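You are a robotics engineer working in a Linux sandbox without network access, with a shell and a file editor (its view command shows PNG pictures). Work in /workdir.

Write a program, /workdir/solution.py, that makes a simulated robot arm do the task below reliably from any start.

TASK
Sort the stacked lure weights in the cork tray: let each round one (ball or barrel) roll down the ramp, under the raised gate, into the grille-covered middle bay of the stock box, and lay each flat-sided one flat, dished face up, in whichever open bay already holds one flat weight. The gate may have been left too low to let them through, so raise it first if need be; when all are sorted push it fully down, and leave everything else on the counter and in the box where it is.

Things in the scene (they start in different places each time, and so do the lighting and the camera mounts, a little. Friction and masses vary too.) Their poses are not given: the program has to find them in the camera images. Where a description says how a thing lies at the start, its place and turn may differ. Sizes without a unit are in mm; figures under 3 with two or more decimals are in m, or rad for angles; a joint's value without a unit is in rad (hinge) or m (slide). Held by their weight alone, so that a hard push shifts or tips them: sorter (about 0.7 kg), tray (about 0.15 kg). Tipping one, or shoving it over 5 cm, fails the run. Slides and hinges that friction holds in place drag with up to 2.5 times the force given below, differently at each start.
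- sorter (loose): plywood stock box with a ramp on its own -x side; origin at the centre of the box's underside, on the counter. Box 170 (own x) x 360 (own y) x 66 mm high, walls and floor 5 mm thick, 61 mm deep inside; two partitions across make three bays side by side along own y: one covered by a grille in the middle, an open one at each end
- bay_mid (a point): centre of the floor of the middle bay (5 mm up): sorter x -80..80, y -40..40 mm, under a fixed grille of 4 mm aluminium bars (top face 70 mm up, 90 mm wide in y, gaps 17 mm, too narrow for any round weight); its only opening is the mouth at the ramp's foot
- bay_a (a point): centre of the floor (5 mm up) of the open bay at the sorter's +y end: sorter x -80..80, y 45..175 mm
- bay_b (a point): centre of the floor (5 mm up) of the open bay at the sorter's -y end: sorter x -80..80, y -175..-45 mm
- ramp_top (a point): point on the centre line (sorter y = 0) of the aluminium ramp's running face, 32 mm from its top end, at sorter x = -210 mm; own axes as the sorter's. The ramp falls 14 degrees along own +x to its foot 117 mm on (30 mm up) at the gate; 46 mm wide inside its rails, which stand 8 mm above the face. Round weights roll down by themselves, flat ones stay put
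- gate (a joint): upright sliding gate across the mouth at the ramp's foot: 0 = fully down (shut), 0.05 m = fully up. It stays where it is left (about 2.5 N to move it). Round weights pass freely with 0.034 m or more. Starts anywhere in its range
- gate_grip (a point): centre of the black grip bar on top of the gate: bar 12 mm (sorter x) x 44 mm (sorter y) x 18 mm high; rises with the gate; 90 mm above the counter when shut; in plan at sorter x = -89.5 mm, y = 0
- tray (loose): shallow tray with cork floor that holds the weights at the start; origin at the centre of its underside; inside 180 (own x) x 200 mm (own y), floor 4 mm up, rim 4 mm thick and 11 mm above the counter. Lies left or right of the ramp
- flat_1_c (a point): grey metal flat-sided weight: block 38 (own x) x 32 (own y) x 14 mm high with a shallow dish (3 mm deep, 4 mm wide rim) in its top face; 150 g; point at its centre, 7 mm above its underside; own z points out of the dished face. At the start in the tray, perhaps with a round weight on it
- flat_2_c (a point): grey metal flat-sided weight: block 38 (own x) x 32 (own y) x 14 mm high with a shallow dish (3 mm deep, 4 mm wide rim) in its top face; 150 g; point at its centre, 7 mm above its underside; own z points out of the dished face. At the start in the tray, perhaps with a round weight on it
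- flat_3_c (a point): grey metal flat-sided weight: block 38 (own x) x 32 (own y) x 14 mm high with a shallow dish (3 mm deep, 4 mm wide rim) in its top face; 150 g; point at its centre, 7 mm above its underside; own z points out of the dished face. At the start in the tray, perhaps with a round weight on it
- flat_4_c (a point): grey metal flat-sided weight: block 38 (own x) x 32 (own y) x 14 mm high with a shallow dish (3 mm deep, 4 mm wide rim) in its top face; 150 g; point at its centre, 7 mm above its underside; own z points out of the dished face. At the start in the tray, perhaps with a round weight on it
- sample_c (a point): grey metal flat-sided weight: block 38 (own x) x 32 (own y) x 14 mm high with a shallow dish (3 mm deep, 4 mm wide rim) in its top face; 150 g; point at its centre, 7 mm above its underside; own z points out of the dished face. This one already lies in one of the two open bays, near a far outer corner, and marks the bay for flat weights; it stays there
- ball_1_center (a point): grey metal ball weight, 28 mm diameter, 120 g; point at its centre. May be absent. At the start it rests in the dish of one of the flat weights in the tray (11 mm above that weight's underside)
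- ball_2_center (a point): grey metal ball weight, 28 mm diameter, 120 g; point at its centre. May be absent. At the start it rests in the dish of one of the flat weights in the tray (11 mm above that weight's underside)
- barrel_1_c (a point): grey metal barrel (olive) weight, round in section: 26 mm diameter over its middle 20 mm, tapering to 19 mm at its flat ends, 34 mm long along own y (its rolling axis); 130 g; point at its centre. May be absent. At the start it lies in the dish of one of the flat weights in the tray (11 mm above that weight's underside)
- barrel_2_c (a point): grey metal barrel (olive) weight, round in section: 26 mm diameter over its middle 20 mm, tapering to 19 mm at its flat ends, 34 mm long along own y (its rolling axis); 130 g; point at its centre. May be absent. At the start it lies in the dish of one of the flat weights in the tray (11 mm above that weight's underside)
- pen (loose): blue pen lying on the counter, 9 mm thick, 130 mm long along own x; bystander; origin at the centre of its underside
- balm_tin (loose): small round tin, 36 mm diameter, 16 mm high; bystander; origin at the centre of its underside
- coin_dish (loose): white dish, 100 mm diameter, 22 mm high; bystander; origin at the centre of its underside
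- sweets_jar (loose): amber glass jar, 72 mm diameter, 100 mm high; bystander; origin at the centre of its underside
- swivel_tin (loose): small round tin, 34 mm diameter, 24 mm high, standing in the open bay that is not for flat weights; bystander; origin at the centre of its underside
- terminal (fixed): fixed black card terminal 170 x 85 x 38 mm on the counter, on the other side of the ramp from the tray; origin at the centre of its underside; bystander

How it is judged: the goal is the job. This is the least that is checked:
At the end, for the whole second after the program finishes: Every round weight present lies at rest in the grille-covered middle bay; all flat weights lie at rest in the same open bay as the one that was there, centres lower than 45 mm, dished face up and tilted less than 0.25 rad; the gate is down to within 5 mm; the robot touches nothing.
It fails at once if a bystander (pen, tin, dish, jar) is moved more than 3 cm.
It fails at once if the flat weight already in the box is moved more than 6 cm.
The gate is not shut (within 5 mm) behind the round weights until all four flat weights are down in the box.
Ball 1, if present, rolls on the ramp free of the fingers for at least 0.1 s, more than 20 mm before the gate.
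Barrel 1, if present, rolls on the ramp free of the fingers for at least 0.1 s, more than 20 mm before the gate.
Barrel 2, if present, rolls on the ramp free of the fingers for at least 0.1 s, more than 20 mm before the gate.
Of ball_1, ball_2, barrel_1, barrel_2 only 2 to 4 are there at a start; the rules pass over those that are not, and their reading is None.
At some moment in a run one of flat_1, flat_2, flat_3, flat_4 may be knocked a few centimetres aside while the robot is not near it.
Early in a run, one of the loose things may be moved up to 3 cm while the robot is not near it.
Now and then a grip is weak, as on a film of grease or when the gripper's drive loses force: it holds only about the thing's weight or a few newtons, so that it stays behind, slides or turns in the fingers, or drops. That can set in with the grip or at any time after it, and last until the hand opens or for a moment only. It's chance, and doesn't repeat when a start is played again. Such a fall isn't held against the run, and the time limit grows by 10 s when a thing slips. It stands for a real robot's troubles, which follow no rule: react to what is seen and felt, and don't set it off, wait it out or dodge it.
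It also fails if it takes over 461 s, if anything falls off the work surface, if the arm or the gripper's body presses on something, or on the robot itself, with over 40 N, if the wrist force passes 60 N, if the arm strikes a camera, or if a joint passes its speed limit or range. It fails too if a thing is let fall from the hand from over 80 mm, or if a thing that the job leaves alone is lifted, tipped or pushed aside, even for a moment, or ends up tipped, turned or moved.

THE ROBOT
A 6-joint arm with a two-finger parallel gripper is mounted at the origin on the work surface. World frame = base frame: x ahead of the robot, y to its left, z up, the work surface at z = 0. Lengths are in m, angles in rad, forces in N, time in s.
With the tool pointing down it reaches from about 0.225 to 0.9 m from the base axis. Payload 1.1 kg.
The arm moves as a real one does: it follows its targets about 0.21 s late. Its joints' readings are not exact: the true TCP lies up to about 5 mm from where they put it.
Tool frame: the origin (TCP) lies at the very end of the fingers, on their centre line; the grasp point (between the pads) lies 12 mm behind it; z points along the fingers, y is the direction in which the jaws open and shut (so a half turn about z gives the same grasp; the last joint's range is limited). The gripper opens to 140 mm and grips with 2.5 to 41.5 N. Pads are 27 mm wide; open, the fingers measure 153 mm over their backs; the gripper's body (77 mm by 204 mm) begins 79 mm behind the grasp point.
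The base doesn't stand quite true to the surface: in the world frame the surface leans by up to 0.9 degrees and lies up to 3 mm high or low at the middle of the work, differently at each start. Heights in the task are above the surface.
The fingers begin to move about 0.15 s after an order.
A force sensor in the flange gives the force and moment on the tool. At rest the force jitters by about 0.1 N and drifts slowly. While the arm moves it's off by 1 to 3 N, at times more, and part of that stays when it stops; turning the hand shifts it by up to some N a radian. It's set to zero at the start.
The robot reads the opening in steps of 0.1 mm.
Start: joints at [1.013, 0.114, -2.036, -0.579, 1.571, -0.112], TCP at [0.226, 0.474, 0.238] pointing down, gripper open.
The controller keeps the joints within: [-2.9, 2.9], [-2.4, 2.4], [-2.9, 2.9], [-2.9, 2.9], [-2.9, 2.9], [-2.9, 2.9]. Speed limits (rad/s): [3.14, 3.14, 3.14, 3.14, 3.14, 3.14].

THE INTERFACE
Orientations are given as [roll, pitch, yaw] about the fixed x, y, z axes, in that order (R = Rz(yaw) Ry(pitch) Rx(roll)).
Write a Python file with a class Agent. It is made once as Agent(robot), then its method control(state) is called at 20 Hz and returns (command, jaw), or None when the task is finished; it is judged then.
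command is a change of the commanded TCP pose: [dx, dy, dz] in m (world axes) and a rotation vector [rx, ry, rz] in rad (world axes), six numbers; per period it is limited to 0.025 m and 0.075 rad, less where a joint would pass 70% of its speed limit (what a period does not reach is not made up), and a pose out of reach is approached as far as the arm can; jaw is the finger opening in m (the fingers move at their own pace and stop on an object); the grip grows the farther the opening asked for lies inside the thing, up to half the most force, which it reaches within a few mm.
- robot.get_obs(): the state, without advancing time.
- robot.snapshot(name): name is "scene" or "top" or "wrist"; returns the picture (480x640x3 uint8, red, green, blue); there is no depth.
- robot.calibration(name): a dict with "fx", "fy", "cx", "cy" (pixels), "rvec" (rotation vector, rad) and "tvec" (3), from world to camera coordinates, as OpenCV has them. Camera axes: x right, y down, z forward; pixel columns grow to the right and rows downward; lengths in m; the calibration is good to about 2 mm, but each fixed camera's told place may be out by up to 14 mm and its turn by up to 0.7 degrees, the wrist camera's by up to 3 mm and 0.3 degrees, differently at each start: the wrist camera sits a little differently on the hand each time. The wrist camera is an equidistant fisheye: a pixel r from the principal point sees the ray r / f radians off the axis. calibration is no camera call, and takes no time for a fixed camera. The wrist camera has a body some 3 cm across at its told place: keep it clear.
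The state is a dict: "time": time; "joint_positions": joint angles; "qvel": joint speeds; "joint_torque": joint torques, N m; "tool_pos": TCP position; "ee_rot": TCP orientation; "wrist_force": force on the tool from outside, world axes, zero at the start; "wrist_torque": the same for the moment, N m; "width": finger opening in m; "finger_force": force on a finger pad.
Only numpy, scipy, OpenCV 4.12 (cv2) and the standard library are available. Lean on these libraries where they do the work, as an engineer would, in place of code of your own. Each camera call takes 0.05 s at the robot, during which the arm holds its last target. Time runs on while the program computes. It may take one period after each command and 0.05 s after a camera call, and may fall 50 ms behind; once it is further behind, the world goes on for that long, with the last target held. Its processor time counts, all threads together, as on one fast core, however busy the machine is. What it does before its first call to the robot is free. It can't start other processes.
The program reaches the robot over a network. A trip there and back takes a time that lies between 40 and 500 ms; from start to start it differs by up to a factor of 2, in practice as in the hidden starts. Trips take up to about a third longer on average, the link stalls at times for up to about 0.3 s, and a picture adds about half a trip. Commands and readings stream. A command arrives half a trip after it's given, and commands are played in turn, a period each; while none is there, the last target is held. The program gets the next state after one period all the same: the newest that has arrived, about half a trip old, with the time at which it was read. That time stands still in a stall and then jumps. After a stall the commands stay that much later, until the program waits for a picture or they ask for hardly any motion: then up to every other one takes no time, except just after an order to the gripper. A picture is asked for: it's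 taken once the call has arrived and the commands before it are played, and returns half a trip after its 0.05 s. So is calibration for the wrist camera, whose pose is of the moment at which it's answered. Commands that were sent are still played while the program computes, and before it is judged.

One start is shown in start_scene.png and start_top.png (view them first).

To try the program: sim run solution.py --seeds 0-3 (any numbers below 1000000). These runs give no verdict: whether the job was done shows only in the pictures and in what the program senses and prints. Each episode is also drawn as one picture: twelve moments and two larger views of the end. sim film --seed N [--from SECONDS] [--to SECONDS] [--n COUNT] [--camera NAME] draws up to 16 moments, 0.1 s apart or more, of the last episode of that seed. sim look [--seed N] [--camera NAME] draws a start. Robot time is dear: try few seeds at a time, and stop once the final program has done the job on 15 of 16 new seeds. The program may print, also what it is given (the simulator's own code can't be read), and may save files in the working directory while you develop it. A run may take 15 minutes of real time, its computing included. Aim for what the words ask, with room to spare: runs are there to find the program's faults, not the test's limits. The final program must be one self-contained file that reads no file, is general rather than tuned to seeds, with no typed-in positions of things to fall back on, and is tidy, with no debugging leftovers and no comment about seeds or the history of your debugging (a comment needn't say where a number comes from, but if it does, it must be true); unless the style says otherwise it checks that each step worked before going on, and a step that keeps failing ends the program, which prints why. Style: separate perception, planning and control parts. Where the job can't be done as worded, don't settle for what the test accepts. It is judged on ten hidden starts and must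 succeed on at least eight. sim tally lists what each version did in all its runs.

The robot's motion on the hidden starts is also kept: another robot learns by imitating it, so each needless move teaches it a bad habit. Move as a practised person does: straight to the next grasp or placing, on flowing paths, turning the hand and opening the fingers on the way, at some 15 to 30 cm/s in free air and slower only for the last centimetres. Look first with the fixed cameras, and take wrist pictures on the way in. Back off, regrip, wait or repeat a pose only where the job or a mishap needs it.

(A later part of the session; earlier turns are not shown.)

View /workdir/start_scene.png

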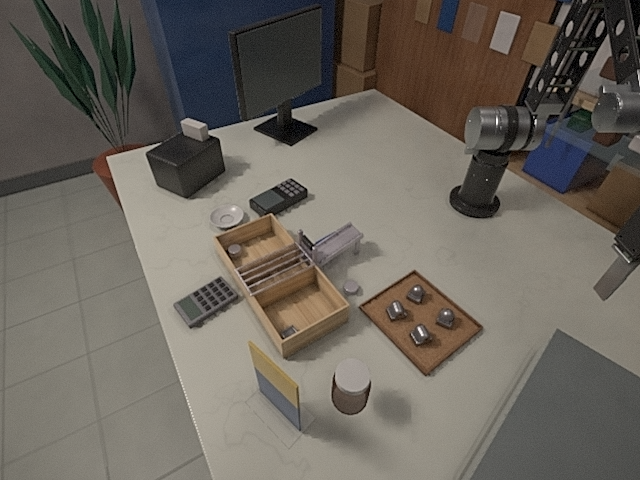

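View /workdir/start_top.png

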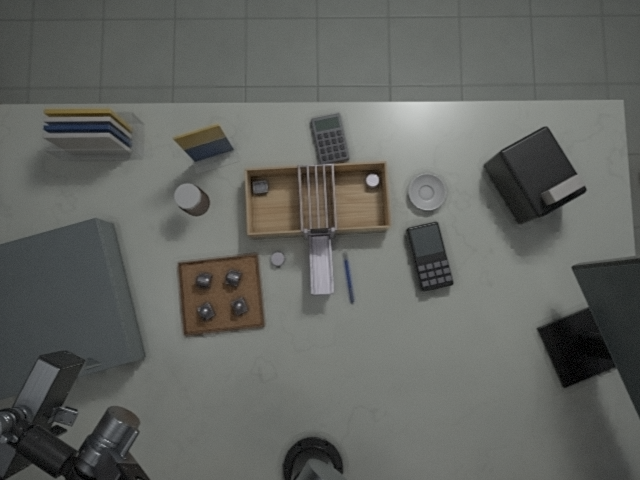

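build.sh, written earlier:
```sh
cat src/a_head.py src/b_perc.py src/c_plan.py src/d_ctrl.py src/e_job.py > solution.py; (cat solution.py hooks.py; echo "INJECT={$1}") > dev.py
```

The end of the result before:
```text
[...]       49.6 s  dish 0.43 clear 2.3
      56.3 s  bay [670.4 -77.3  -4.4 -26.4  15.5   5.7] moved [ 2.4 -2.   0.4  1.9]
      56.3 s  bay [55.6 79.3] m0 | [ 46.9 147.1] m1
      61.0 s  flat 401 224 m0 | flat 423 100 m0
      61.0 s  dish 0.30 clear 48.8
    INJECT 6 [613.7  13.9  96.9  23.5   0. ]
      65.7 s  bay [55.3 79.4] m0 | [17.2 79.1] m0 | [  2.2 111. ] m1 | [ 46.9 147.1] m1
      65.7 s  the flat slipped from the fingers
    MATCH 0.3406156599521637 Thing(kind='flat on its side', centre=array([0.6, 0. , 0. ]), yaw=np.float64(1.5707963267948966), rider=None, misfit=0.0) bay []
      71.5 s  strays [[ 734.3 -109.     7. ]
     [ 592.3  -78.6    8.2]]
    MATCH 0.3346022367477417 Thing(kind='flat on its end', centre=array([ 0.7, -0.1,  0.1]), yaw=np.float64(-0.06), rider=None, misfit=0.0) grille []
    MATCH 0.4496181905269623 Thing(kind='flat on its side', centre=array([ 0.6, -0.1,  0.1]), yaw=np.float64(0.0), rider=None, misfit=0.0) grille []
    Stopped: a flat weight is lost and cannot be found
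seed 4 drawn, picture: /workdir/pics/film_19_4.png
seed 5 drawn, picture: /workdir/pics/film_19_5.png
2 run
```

```bash
cd /workdir && cat src/a_head.py src/b_perc.py
```

```bash
cd /workdir && cat src/c_plan.py src/d_ctrl.py
```

```bash
cd /workdir && cat src/e_job.py; cat hooks.py build.sh pick.py rp.py
```

```text
"""Sort lure weights: round ones down the ramp, flat ones into the marked bay.

Parts: geometry, perception (pictures -> poses), planning (poses -> grasps, slots and
paths), control (paths -> commands), and the job that ties them together.
Lengths are in m and angles in rad; tables multiplied by MM are written in mm.
"""
import itertools
from dataclasses import dataclass, replace

import cv2
import numpy as np
from scipy.ndimage import gaussian_filter1d, maximum_filter, median_filter
from scipy.spatial.transform import Rotation

cv2.setNumThreads(1)

MM = 1e-3
PERIOD = 0.05
UP = np.array([0.0, 0.0, 1.0])

# Stock box, in its own frame.
BOX_HALF = np.array([85, 180]) * MM
BOX_HEIGHT = 66 * MM
BOX_FLOOR = 5 * MM
BAY_HALF = np.array([80, 65]) * MM
BAY_Y = 110 * MM
GRILLE_TOP = 70 * MM
GRILLE_BARS = np.array([-41.5, -20.75, 0, 20.75, 41.5]) * MM
RAMP_SLOPE = np.radians(14)
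RAMP_TOP_X, RAMP_END_X, RAMP_FOOT_X = -210 * MM, -242 * MM, -93 * MM
RAMP_FOOT_Z = 30 * MM
RAMP_HALF_WIDTH = 23 * MM
RAIL_HEIGHT = 8 * MM
GATE_GRIP = np.array([-89.5, 0, 90]) * MM
GATE_HALF = np.array([8, 39]) * MM          # the gate with its posts, in plan
GATE_BAR_HALF = np.array([6, 22, 9]) * MM
GATE_TRAVEL = 50 * MM
GATE_PASSES = 34 * MM

# Tray, in its own frame.
TRAY_HALF = np.array([94, 104]) * MM
TRAY_INSIDE = np.array([90, 100]) * MM
TRAY_RIM = 11 * MM
TRAY_FLOOR = 4 * MM

# Weights and tins.
FLAT_COUNT = 4
FLAT_HALF = np.array([19, 16, 7]) * MM
DISH_HALF = np.array([15, 12]) * MM
DISH_FLOOR = 11 * MM
BLOCKS = {"flat": FLAT_HALF,                # half sizes of a flat weight as it may lie
          "flat on its side": FLAT_HALF[[0, 2, 1]],
          "flat on its end": FLAT_HALF[[1, 2, 0]]}
RADIUS = {"ball": 14 * MM, "barrel": 13 * MM}
BARREL_PROFILE = np.array([(-17, 9.5), (-10, 13), (10, 13), (17, 9.5)]) * MM
TINS = {"swivel tin": (17 * MM, 12 * MM), "balm tin": (18 * MM, 8 * MM)}    # radius, half height

# Gripper.
FINGER_HALF_WIDTH = 13.5 * MM
FINGER_THICKNESS = 6.5 * MM
BODY_HALF = np.array([38.5, 102]) * MM
BODY_ABOVE_TCP = 91 * MM
FULL_OPENING = 140 * MM
MIN_REACH = 0.26


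class JobError(Exception):
    """A step that keeps failing, or a scene the program cannot deal with."""


# ----------------------------------------------------------------------------------------
# Geometry
# ----------------------------------------------------------------------------------------

def wrap(angle, period=2 * np.pi):
    return (angle + period / 2) % period - period / 2


def turn_z(yaw):
    c, s = np.cos(yaw), np.sin(yaw)
    return np.array([[c, -s, 0], [s, c, 0], [0, 0, 1.0]])


def rectangle(half, z=0.0, centre=(0.0, 0.0)):
    """Corners of a level rectangle, anticlockwise from above."""
    signs = np.array([(1, 1), (-1, 1), (-1, -1), (1, -1)])
    return np.c_[signs * np.asarray(half)[:2] + centre, np.full(4, z)]


def cuboid(half):
    return np.vstack([rectangle(half, half[2]), rectangle(half, -half[2])])


def circle(radius, z=0.0, count=16):
    a = np.linspace(0, 2 * np.pi, count, endpoint=False)
    return np.c_[radius * np.cos(a), radius * np.sin(a), np.full(count, z)]


def sides(corners):
    return list(zip(corners, np.roll(corners, -1, 0)))


def plan_distance(a, b):
    return float(np.hypot(a[0] - b[0], a[1] - b[1]))


def ramp_height(x):
    return RAMP_FOOT_Z + (RAMP_FOOT_X - x) * np.tan(RAMP_SLOPE)


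class Frame:
    """Pose of something that stands on the counter: x, y, z, yaw, lean about x, lean about y."""

    def __init__(self, params):
        self.params = np.array(params, float)
        self.origin, self.yaw = self.params[:3], self.params[3]
        self.rot = cv2.Rodrigues(np.r_[self.params[4:], 0.0])[0] @ turn_z(self.yaw)

    def to_world(self, points):
        return np.asarray(points) @ self.rot.T + self.origin

    def to_local(self, points):
        return (np.asarray(points) - self.origin) @ self.rot

    def covers(self, point, half, centre=(0.0, 0.0)):
        """Whether a world point lies over a rectangle of this frame."""
        return bool((np.abs(self.to_local(point)[:2] - centre) <= half).all())


@dataclass
class Camera:
    focal: np.ndarray
    centre: np.ndarray
    rot: np.ndarray          # camera axes in the outer frame
    position: np.ndarray
    fisheye: bool

    @classmethod
    def from_calibration(cls, cal, fisheye=False):
        rot = Rotation.from_rotvec(np.array(cal["rvec"], float)).as_matrix().T
        return cls(np.array([cal["fx"], cal["fy"]]), np.array([cal["cx"], cal["cy"]]),
                   rot, -rot @ np.array(cal["tvec"], float), fisheye)

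    def moved(self, rot, shift):
        return replace(self, rot=rot @ self.rot, position=rot @ self.position + shift)

    def project(self, points):
        p = (np.asarray(points) - self.position) @ self.rot
        if self.fisheye:
            r = np.hypot(p[..., :1], p[..., 1:2]) + 1e-12
            return p[..., :2] * (np.arctan2(r, p[..., 2:]) / r) * self.focal + self.centre
        return p[..., :2] / p[..., 2:] * self.focal + self.centre

    def on_plane(self, pixel, frame, height):
        """Where a pixel's ray meets the plane at a height in a frame, in that frame."""
        xy = (np.asarray(pixel, float) - self.centre) / self.focal
        r = np.hypot(*xy) + 1e-12
        ray = np.r_[xy * np.sin(r) / r, np.cos(r)] if self.fisheye else np.r_[xy, 1.0]
        ray, eye = self.rot @ ray @ frame.rot, frame.to_local(self.position)
        return eye + ray * (height - eye[2]) / ray[2]

    def scale_at(self, point):
        """Pixels per metre at a point."""
        return self.focal[0] / np.linalg.norm(point - self.position)


@dataclass(eq=False)
class Thing:
    """A weight or a tin, by its centre in the world; a barrel's axis is its own y."""
    kind: str
    centre: np.ndarray
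    yaw: float = 0.0
    rider: "Thing" = None        # the round weight that lies on a flat one
    misfit: float = 0.0          # share of its outline that the picture contradicts

    @property
    def group(self):
        return "round" if self.kind in RADIUS else "flat" if self.kind in BLOCKS else "tin"

    def with_rider(self):
        return [self, self.rider] if self.rider else [self]

    def top_face(self):
        height = half_height(self.kind)
        face = (circle(TINS[self.kind][0], height) if self.kind in TINS
                else rectangle(BLOCKS[self.kind], height))
        return face @ turn_z(self.yaw).T + self.centre

    def surface(self):
        """Points whose convex hull is the thing."""
        if self.kind in RADIUS:
            return ROUND_POINTS[self.kind] @ turn_z(self.yaw).T + self.centre
        face = self.top_face()
        return np.vstack([face, face - 2 * half_height(self.kind) * UP])


ROUND_POINTS = {
    "ball": np.vstack([circle(RADIUS["ball"] * np.cos(a), RADIUS["ball"] * np.sin(a), 24)
                       for a in np.linspace(-0.9, 0.9, 9)]),
    "barrel": np.vstack([circle(r, y, 20)[:, [0, 2, 1]] for y, r in BARREL_PROFILE])}


def half_height(kind):
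    return RADIUS[kind] if kind in RADIUS else BLOCKS[kind][2] if kind in BLOCKS else TINS[kind][1]


# ----------------------------------------------------------------------------------------
# Perception: pictures and edge fitting
# ----------------------------------------------------------------------------------------

class View:
    """A picture with its camera and the channels the fits work on.

    Wood and cork are warm, metal and counter are grey, in light as in shadow: `chroma` tells
    them apart. `edge_channels` holds warmth and light, scaled so that a clear edge has slope 1.
    """

    def __init__(self, image, camera, hidden=()):
        self.image, self.camera = image, camera
        rgb = cv2.GaussianBlur(image.astype(np.float32), (0, 0), 0.7)
        red, blue = rgb[..., 0], rgb[..., 2]
        r, b = red[::8, ::8] + 1, blue[::8, ::8] + 1
        grey = (np.abs(r / b - 1) < 0.25) & (b > 50)
        blue = blue * np.float32(np.median((r / b)[grey]) if grey.any() else 1.0)
        warmth, light = red - blue, cv2.cvtColor(rgb, cv2.COLOR_RGB2GRAY)
        total = red + blue + 8
        warm = warmth[::4, ::4] > 0.12 * total[::4, ::4]
        glare = np.percentile(total[::4, ::4][warm], 80) if warm.any() else 255
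        self.chroma = warmth / np.where(warmth > 0, np.minimum(total, np.float32(glare)), total)
        self.light = light / np.float32(np.percentile(light[::8, ::8], 70) + 1)
        warmth /= max(np.percentile(warmth[::4, ::4], 98.5), 10)
        self.edge_channels = cv2.merge([warmth / 0.1, self.light / 0.06])
        self.clear = np.zeros(image.shape[:2], np.uint8)
        self.clear[3:-3, 3:-3] = 1
        for outline in hidden:
            cv2.fillPoly(self.clear, [np.int32(np.round(outline))], 0)

    def area(self, corners):
        """Mask of the pixels inside the hull of a closed line given in the world."""
        steps = np.linspace(0, 1, 8, endpoint=False)[:, None, None]
        points = corners + steps * (np.roll(corners, -1, 0) - corners)
        pixels = self.camera.project(points.reshape(-1, 3))
        mask = np.zeros_like(self.clear)
        cv2.fillConvexPoly(mask, cv2.convexHull(np.int32(np.round(pixels))), 1)
        return mask


def sample(channel, pixels, interpolation=cv2.INTER_LINEAR):
    grid = np.ascontiguousarray(pixels, np.float32).reshape(-1, pixels.shape[-2], 2)
    return cv2.remap(channel, grid, None, interpolation).reshape(pixels.shape[:-1] + channel.shape[2:])


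def outline_points(pixels, count):
    """Evenly spaced points on the convex hull of pixels, and the outward normals there."""
    hull = cv2.convexHull(np.float32(pixels))[:, 0]
    hull = np.vstack([hull, hull[:1]])
    along = np.diff(hull, axis=0)
    length = np.r_[0, np.cumsum(np.hypot(*along.T))]
    s = (np.arange(count) + 0.5) / count * length[-1]
    along = along[np.searchsorted(length, s) - 1]
    points = np.c_[np.interp(s, length, hull[:, 0]), np.interp(s, length, hull[:, 1])]
    return points, along[:, ::-1] * (1, -1) / np.hypot(*along.T)[:, None]


class Edges:
    """Points along straight model edges, which have the warmer or lighter side on their left."""

    def __init__(self, spacing, warm=(), light=()):
        points, along, channel = [], [], []
        for index, segments in enumerate((warm, light)):
            for a, b in np.asarray(segments, float):
                length = np.linalg.norm(b - a)
                count = max(2, int(length / spacing))
                points.append(a + np.outer((np.arange(count) + 0.5) / count, b - a))
                along.append(np.tile((b - a) / length, (count, 1)))
                channel += [index] * count
        self.points, self.along, self.channel = np.vstack(points), np.vstack(along), channel

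    def locate(self, project, params):
        """Pixels of the points, and unit normals toward the high side."""
        pixels = project(params, self.points)
        tangent = project(params, self.points + MM * self.along) - pixels
        tangent /= np.linalg.norm(tangent, axis=1, keepdims=True) + 1e-9
        return pixels, np.c_[tangent[:, 1], -tangent[:, 0]]


def normal_jacobian(project, params, edges, pixels, normals):
    steps = 1e-5 * np.eye(len(params))
    return np.stack([((project(params + s, edges.points) - pixels) * normals).sum(1) / 1e-5
                     for s in steps], axis=1)


def edge_profiles(view, edges, pixels, normals, reach):
    """Edge strength at half-pixel offsets along each normal; zero where the view is blocked."""
    offsets = np.arange(-2 * reach - 1, 2 * reach + 2) / 2
    line = pixels[:, None] + offsets[:, None] * normals[:, None]
    side = 1.2 * np.c_[-normals[:, 1], normals[:, 0]][:, None]
    values = sum(sample(view.edge_channels, line + k * side) for k in (-1, 0, 1)) / 3
    values = values[np.arange(len(pixels)), :, edges.channel]
    clear = sample(view.clear, line, cv2.INTER_NEAREST) > 0
    slope = (values[:, 2:] - values[:, :-2]) * (clear[:, 2:] & clear[:, :-2])
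    return offsets[1:-1], np.maximum(slope, 0), clear[:, 2 * reach + 1]


def search_edges(view, edges, project, params, grids, reach, blur=1.5, full=1.0):
    """The point of a grid of changes to `params` that lays most model points on an edge.

    `reach` and `blur` are in pixels; a slope of `full` counts as a whole edge.
    """
    pixels, normals = edges.locate(project, params)
    jacobian = normal_jacobian(project, params, edges, pixels, normals)
    offsets, strength, _ = edge_profiles(view, edges, pixels, normals, reach)
    strength = gaussian_filter1d(np.minimum(strength / full, 1) ** 2, 2 * blur, axis=1)
    strength[:, [0, -1]] = 0
    changes = np.stack(np.meshgrid(*grids), -1).reshape(-1, len(grids))
    index = np.clip(2 * (changes @ jacobian.T + reach) + 0.5, 0, len(offsets) - 1).astype(int)
    return params + changes[strength[np.arange(len(pixels)), index].sum(1).argmax()]


def fit_edges(view, edges, project, params, prior, sigma, reaches=(4, 3, 2, 2)):
    """Robust Gauss-Newton fit of model edges to the picture's edges.

    Returns the parameters and the share of the unhidden model points that found an edge.
    """
    sigma, support = np.asarray(sigma), 0.0
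    for reach in reaches:
        pixels, normals = edges.locate(project, params)
        jacobian = normal_jacobian(project, params, edges, pixels, normals)
        offsets, strength, seen = edge_profiles(view, edges, pixels, normals, reach + 1)
        rows = np.arange(len(pixels))
        peak = (strength * np.exp(-0.5 * (offsets / reach) ** 2))[:, 1:-1].argmax(1) + 1
        left, top, right = (strength[rows, peak + k] for k in (-1, 0, 1))
        shift = np.clip((right - left) / np.maximum(2 * (2 * top - left - right), 1e-6), -1, 1)
        found = offsets[peak] + shift / 2
        trust = np.minimum(top, 1) ** 2 * seen
        step = np.zeros(len(params))
        for _ in range(4):
            weight = trust / (1 + ((found - jacobian @ step) / (0.3 * reach)) ** 2) ** 2
            normal = jacobian.T * weight
            step = np.linalg.solve(normal @ jacobian + np.diag(sigma ** -2.0),
                                   normal @ found + (prior - params) / sigma ** 2)
        params = params + step
        agrees = (np.abs(found - jacobian @ step) < 1) & (trust > 0.2)
        support = agrees.sum() / max(seen.sum(), 0.3 * len(seen))
    return params, support


# ----------------------------------------------------------------------------------------
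# Perception: the wrist camera's place on the hand
# ----------------------------------------------------------------------------------------

def finger_edges(opening):
    """Edges where the dark fingers stand out in the wrist picture, in the tool frame."""
    def finger(studs):
        table = [[(-12.5, -studs, -54), (-12.7, -studs, -5)],      # rear edge of the pad
                 [(-10, -studs, -0.8), (10, -studs, -0.8)],        # lower edge of the pad
                 [(12.8, 6.5, -3), (12.7, 9.3, -60)],              # outer front edge
< truncated lines 358-797 >
... = np.minimum(self.slope, 1) * (self.slope > 0.7 * cv2.dilate(self.slope, np.ones((3, 3))))
        self.maps = [np.pad(strength * np.maximum(np.cos(2 * angle - 2 * np.pi * k / self.BINS), 0) ** 3, self.BORDER)
                     for k in range(self.BINS)]

    def match(self, thing, span):
        """The best shift of a thing within `span`: (score, shifted thing).

        The score weighs in the worst supported side, so that long straight edges do not pass.
        """
        camera = self.view.camera
        points, normals = outline_points(camera.project(thing.surface()), 64)
        if thing.kind not in RADIUS:
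            face = outline_points(camera.project(thing.top_face()), 48)
            points, normals = np.vstack([points, face[0]]), np.vstack([normals, face[1]])
        angles = np.arctan2(normals[:, 1], normals[:, 0])
        bins = np.round(angles / np.pi * self.BINS).astype(int) % self.BINS
        middle, ahead = camera.project([thing.centre, thing.centre + MM * turn_z(thing.yaw)[:, 0]])
        quarters = np.round((angles - np.arctan2(*(ahead - middle)[::-1])) / (np.pi / 2)).astype(int) % 4
        reach = min(int(span * camera.scale_at(thing.centre)), 100)
        points = np.int32(np.round(points.clip(-90, (730, 570)))) + self.BORDER
        sums = np.zeros((4, 2 * reach + 1, 2 * reach + 1), np.float32)
        for (u, v), k, quarter in zip(points, bins, quarters):
            sums[quarter] += self.maps[k][v - reach:v + reach + 1, u - reach:u + reach + 1]
        worst = (sums / np.maximum(np.bincount(quarters, minlength=4), 1)[:, None, None]).min(0)
        score = cv2.GaussianBlur(np.float32(0.6 * sums.sum(0) / len(points) + 0.4 * worst), (0, 0), 0.6)
        v, u = np.unravel_index(score.argmax(), score.shape)
        centre = camera.on_plane(middle + (u - reach, v - reach), Frame(np.zeros(6)), thing.centre[2])
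        return float(score[v, u]), Thing(thing.kind, centre, thing.yaw)

    def find(self, kind, surface, span):
        """Likely poses of a thing that lies within `span` of a point: (score, thing) each."""
        turns = [0.0] if kind == "ball" or kind in TINS else np.radians(np.arange(0, 180, 9))
        rough = sorted((self.match(Thing(kind, surface + half_height(kind) * UP, yaw), span) for yaw in turns),
                       key=lambda fit: -fit[0])
        return [self.match(replace(thing, yaw=thing.yaw + turn), 5 * MM)
                for _, thing in rough[:4] for turn in (-0.06, 0, 0.06)]

    def clutter(self, thing, radius):
        """Plan points of sharp edges around a thing that are not its own."""
        camera = self.view.camera
        ring = self.view.area(circle(radius) + thing.centre)
        ring[cv2.dilate(self.view.area(thing.surface()), np.ones((11, 11))) > 0] = 0
        pixels = np.argwhere((ring > 0) & (self.slope > 1.5))[::3, ::-1]
        points = [camera.on_plane(p, Frame(np.zeros(6)), thing.centre[2])[:2] for p in pixels]
        cells, counts = np.unique(np.round(np.reshape(points, (-1, 2)) / 0.006), axis=0, return_counts=True)
        return cells[counts > 1] * 0.006


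# ----------------------------------------------------------------------------------------
# Perception: the cameras, and what is known of the scene
# ----------------------------------------------------------------------------------------

class Cameras:
    """Takes pictures; the first wrist picture, fingers wide open, also calibrates that camera."""

    def __init__(self, robot):
        self.robot, self.mount, self.calibrated = robot, None, False

    def fixed(self, name):
        return View(self.robot.snapshot(name), Camera.from_calibration(self.robot.calibration(name)))

    def read_mount(self):
        """The wrist camera's told pose in the tool frame; the arm must be at rest."""
        camera = Camera.from_calibration(self.robot.calibration("wrist"), fisheye=True)
        state = self.robot.get_obs()
        back = Rotation.from_euler("xyz", state["ee_rot"]).as_matrix().T
        self.mount = camera.moved(back, -back @ state["tool_pos"])

    def wrist(self, holding):
        """A wrist picture and the state it was taken in; the arm must be at rest."""
        image, state = self.robot.snapshot("wrist"), self.robot.get_obs()
        if not self.calibrated:
            self.mount, self.calibrated = calibrate_wrist(image, self.mount, state["width"]), True
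        hidden = hand_outlines(self.mount, state["width"])
        if holding:
            load = self.mount.project(cuboid(np.array([23, 20, 13]) * MM) - 4 * MM * UP)
            hidden.append(cv2.convexHull(np.float32(load))[:, 0])
        rot = Rotation.from_euler("xyz", state["ee_rot"]).as_matrix()
        return View(image, self.mount.moved(rot, state["tool_pos"]), hidden), state


class Place:
    """The tray or an open bay, with the things known to lie in it."""

    def __init__(self, name, floor, half, rim, y=0.0):
        self.name, self.floor, self.half, self.rim, self.centre = name, floor, half, rim, (0.0, y)
        self.frame = None
        self.things = []         # all that are known
        self.seen = []           # those of them that the last picture showed whole
        self.glimpsed = []       # other grey shapes in that picture

    def count(self, group):
        return sum(t.group == group for thing in self.things for t in thing.with_rider())

    def covers(self, point, margin=0.0):
        return self.frame.covers(point, self.half + margin, self.centre)

    def move_to(self, frame):
        for thing in self.things:
            for t in thing.with_rider():
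                t.centre = frame.to_world(self.frame.to_local(t.centre))
                t.yaw += frame.yaw - self.frame.yaw
        self.frame = frame

    def region(self, view, frame):
        if self.name == "tray":
            return tray_region(view, frame)
        return bay_region(view, frame, self.half, self.centre[1])

    def update(self, view, kinds):
        """Take over what a picture shows whole, and keep what it hides."""
        camera, region = view.camera, self.region(view, self.frame)
        found = find_things(view, self.frame, self.floor, region, kinds, self.things)
        found = [t for t in found if self.covers(t.centre, -5 * MM)]
        self.seen = [t for t in found if t.misfit < 0.12 and share_in(view.clear, camera, t) > 0.88
                     and share_in(region, camera, t) > 0.75]
        empty = region & (view.chroma > 0.6 * floor_chroma(view, region)) if region.any() else region
        kept = [t for t in self.things
                if share_in(empty, camera, t) < 0.1 + 0.4 * share_in(region, camera, t)
                and all(plan_distance(t.centre, s.centre) > 24 * MM for s in self.seen)]
        self.things = self.seen + kept
        self.glimpsed = [t for t in found if all(plan_distance(t.centre, k.centre) > 12 * MM for k in self.things)]

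    def remove(self, thing):
        self.things = [t for t in self.things if t is not thing]
        for other in self.things:
            if other.rider is thing:
                other.rider = None


class Scene:
    """Where the box, the tray and the weights are, as last seen."""

    def __init__(self, top):
        self.reference = top
        self.top_box, self.top_tray = find_box_and_tray(top)     # as the top camera places them
        self.tray = Place("tray", TRAY_FLOOR, TRAY_INSIDE, TRAY_RIM)
        bays = [Place("bay", BOX_FLOOR, BAY_HALF, BOX_HEIGHT, side * BAY_Y) for side in (1, -1)]
        self.tray.frame, bays[0].frame, bays[1].frame = self.top_tray, self.top_box, self.top_box
        for place in (self.tray, *bays):
            kinds = TRAY_KINDS if place is self.tray else ("flat", "swivel tin")
            place.things = find_things(top, place.frame, place.floor, place.region(top, place.frame), kinds)
        bays.sort(key=lambda bay: bay.count("tin") - bay.count("flat"))
        self.bay, self.tin_bay = bays
        if self.bay.count("flat") - self.bay.count("tin") == self.tin_bay.count("flat") - self.tin_bay.count("tin"):
            raise JobError("cannot tell which bay holds the flat weight")
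        self.empty_ramp = ramp_profile(top, self.top_box)[1]
        self.lean, self.measured = np.zeros(2), set()
        self.clutter = []        # plan points of other things around a weight on the counter

    @property
    def box(self):
        return self.bay.frame

    def locate(self, view, place):
        """Refine the frame of the tray, or of the box, from a wrist picture."""
        start = Frame(np.r_[place.frame.params[:4], self.lean])
        lean_sigma = 0.002 if self.measured else 0.008
        sigma = (0.03, 0.03, 1.5 * MM if place.name in self.measured else 5 * MM, 0.2, lean_sigma, lean_sigma)
        frame = track(view, tray_edges if place is self.tray else box_edges, start, sigma,
                      0.04 if place.name in self.measured else 0.055)
        if frame is None:
            return False
        old = place.frame
        for other in (self.tray, self.bay, self.tin_bay):
            if other.name == place.name:
                other.move_to(frame)
            elif not self.measured:      # the top camera's error is much the same for both
                origin = other.frame.origin + frame.origin - old.origin
                origin[2] = frame.to_world(old.to_local(other.frame.origin))[2]
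                other.move_to(Frame(np.r_[origin, other.frame.yaw, frame.params[4:]]))
        self.measured.add(place.name)
        self.lean = frame.params[4:]
        return True

    def gate_lift(self, view):
        """The gate's height from a scene picture; None if the box cannot be made out."""
        box = track(view, box_edges, self.box, OBLIQUE, 0.06)
        return box and measure_gate(view, box)

    def stuck_on_ramp(self, top):
        """Where a top picture shows something on the ramp, or None."""
        self.top_box = track(top, box_edges, self.top_box, LEVEL) or self.top_box
        x, light = ramp_profile(top, self.top_box)
        change = light - self.empty_ramp
        change -= median_filter(change, 41, mode="reflect")
        self.dbg = (change.min(), change.max())
        if change.min() > -0.25:
            return None
        x = x[change.argmin()]
        return self.box.to_world([x, 0, ramp_height(x)])

    def ground_at(self, point):
        """What lies under a point: a Place or "ramp", "grille" or "counter"; and its surface."""
        for place in (self.tray, self.bay, self.tin_bay):
            if place.covers(point, 4 * MM):
                return place, place.frame.to_world(np.r_[place.frame.to_local(point)[:2], place.floor])
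        x, y, _ = self.box.to_local(point)
        if abs(y) < RAMP_HALF_WIDTH + 3 * MM and RAMP_END_X < x < -BOX_HALF[0]:
            return "ramp", self.box.to_world([x, y, ramp_height(x)])
        if self.box.covers(point, BOX_HALF):
            return "grille", self.box.to_world([x, y, GRILLE_TOP])
        nearest = min((self.box, self.tray.frame), key=lambda frame: plan_distance(frame.origin, point))
        return "counter", nearest.to_world(np.r_[nearest.to_local(point)[:2], 0])

    def find_fallen(self, view, group, point):
        """A weight of a group that has newly come to lie near a point: (thing, ground) or None."""
        shapes = tuple(BLOCKS if group == "flat" else RADIUS)
        for place in (self.tray, self.bay, self.tin_bay):
            if place.covers(point, 0.04) and self.locate(view, place):
                known, count = [t for thing in place.things for t in thing.with_rider()], place.count(group)
                usual = TRAY_KINDS if place is self.tray else ("flat",) if place is self.bay else ("swivel tin",)
                place.update(view, tuple(dict.fromkeys(usual + shapes)))
                mine = [t.rider or t for t in place.seen if (t.rider or t).group == group]
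                if mine and place.count(group) > count:
                    return max(mine, key=lambda t: min((np.linalg.norm(t.centre - k.centre) for k in known), default=0)), place
        matcher = OutlineMatcher(view, [t for place in (self.tray, self.bay, self.tin_bay)
                                        for thing in place.things for t in thing.with_rider()])
        grounds = dict(self.ground_at(point + step) for r in (0.05, 0.025) for step in circle(r, count=8))
        fits = []
        for ground, surface in grounds.items():
            for kind in (*shapes, "balm tin"):
                for score, thing in matcher.find(kind, np.r_[point[:2], surface[2]], 0.06):
                    under, below = self.ground_at(thing.centre)
                    if under == ground:
                        thing.centre[2] = below[2] + half_height(kind)
                        fits.append((*matcher.match(thing, 8 * MM), ground))
        tins = [thing for score, thing, _ in fits if thing.group == "tin" and score > 0.6]
        fits = [fit for fit in fits if fit[1].group == group
                and all(plan_distance(fit[1].centre, tin.centre) > 0.02 for tin in tins)]
        score, thing, ground = max(fits, key=lambda fit: fit[0], default=(0, None, None))
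        print("MATCH", score, thing, getattr(ground, "name", ground), tins[:1])
        if score < 0.45:
            return None
        self.clutter = matcher.clutter(thing, 0.045) if ground == "counter" else []
        return thing, ground

    def strays(self, top, group):
        """Places near the ways the weights are carried where a top picture may show a lost one.

        The arm must be where it was in the first picture.
        """
        self.top_box = track(top, box_edges, self.top_box, LEVEL) or self.top_box
        self.top_tray = track(top, tray_edges, self.top_tray, LEVEL) or self.top_tray
        spots = []
        for place, frame in ((self.tray, self.top_tray), (self.bay, self.top_box), (self.tin_bay, self.top_box)):
            known = [t for thing in place.things for t in thing.with_rider()]
            for thing in find_things(top, frame, place.floor, place.region(top, frame), ("flat", "ball")):
                point = place.frame.to_world(frame.to_local(thing.centre))
                if all(plan_distance(point, t.centre) > 20 * MM for t in known):
                    spots.append((1.0, point))
        start = self.tray.frame.origin
        ends = self.box.to_world([(RAMP_TOP_X, 0, 0), (0, BAY_Y, 0), (0, -BAY_Y, 0)])
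        ways = np.vstack([np.linspace(start, start + 1.25 * (end - start), 30) for end in ends])
        for strength, local in changed_spots(top, self.reference, self.top_box):
            point = self.box.to_world(local)
            ground, _ = self.ground_at(point)
            if ((ground in ("counter", "ramp") or (ground == "grille" and group == "flat"))
                    and np.hypot(*(ways - point)[:, :2].T).min() < 0.125 and np.hypot(*point[:2]) > MIN_REACH):
                spots.append((strength, point))
        return [point for _, point in sorted(spots, key=lambda spot: -spot[0])]
```

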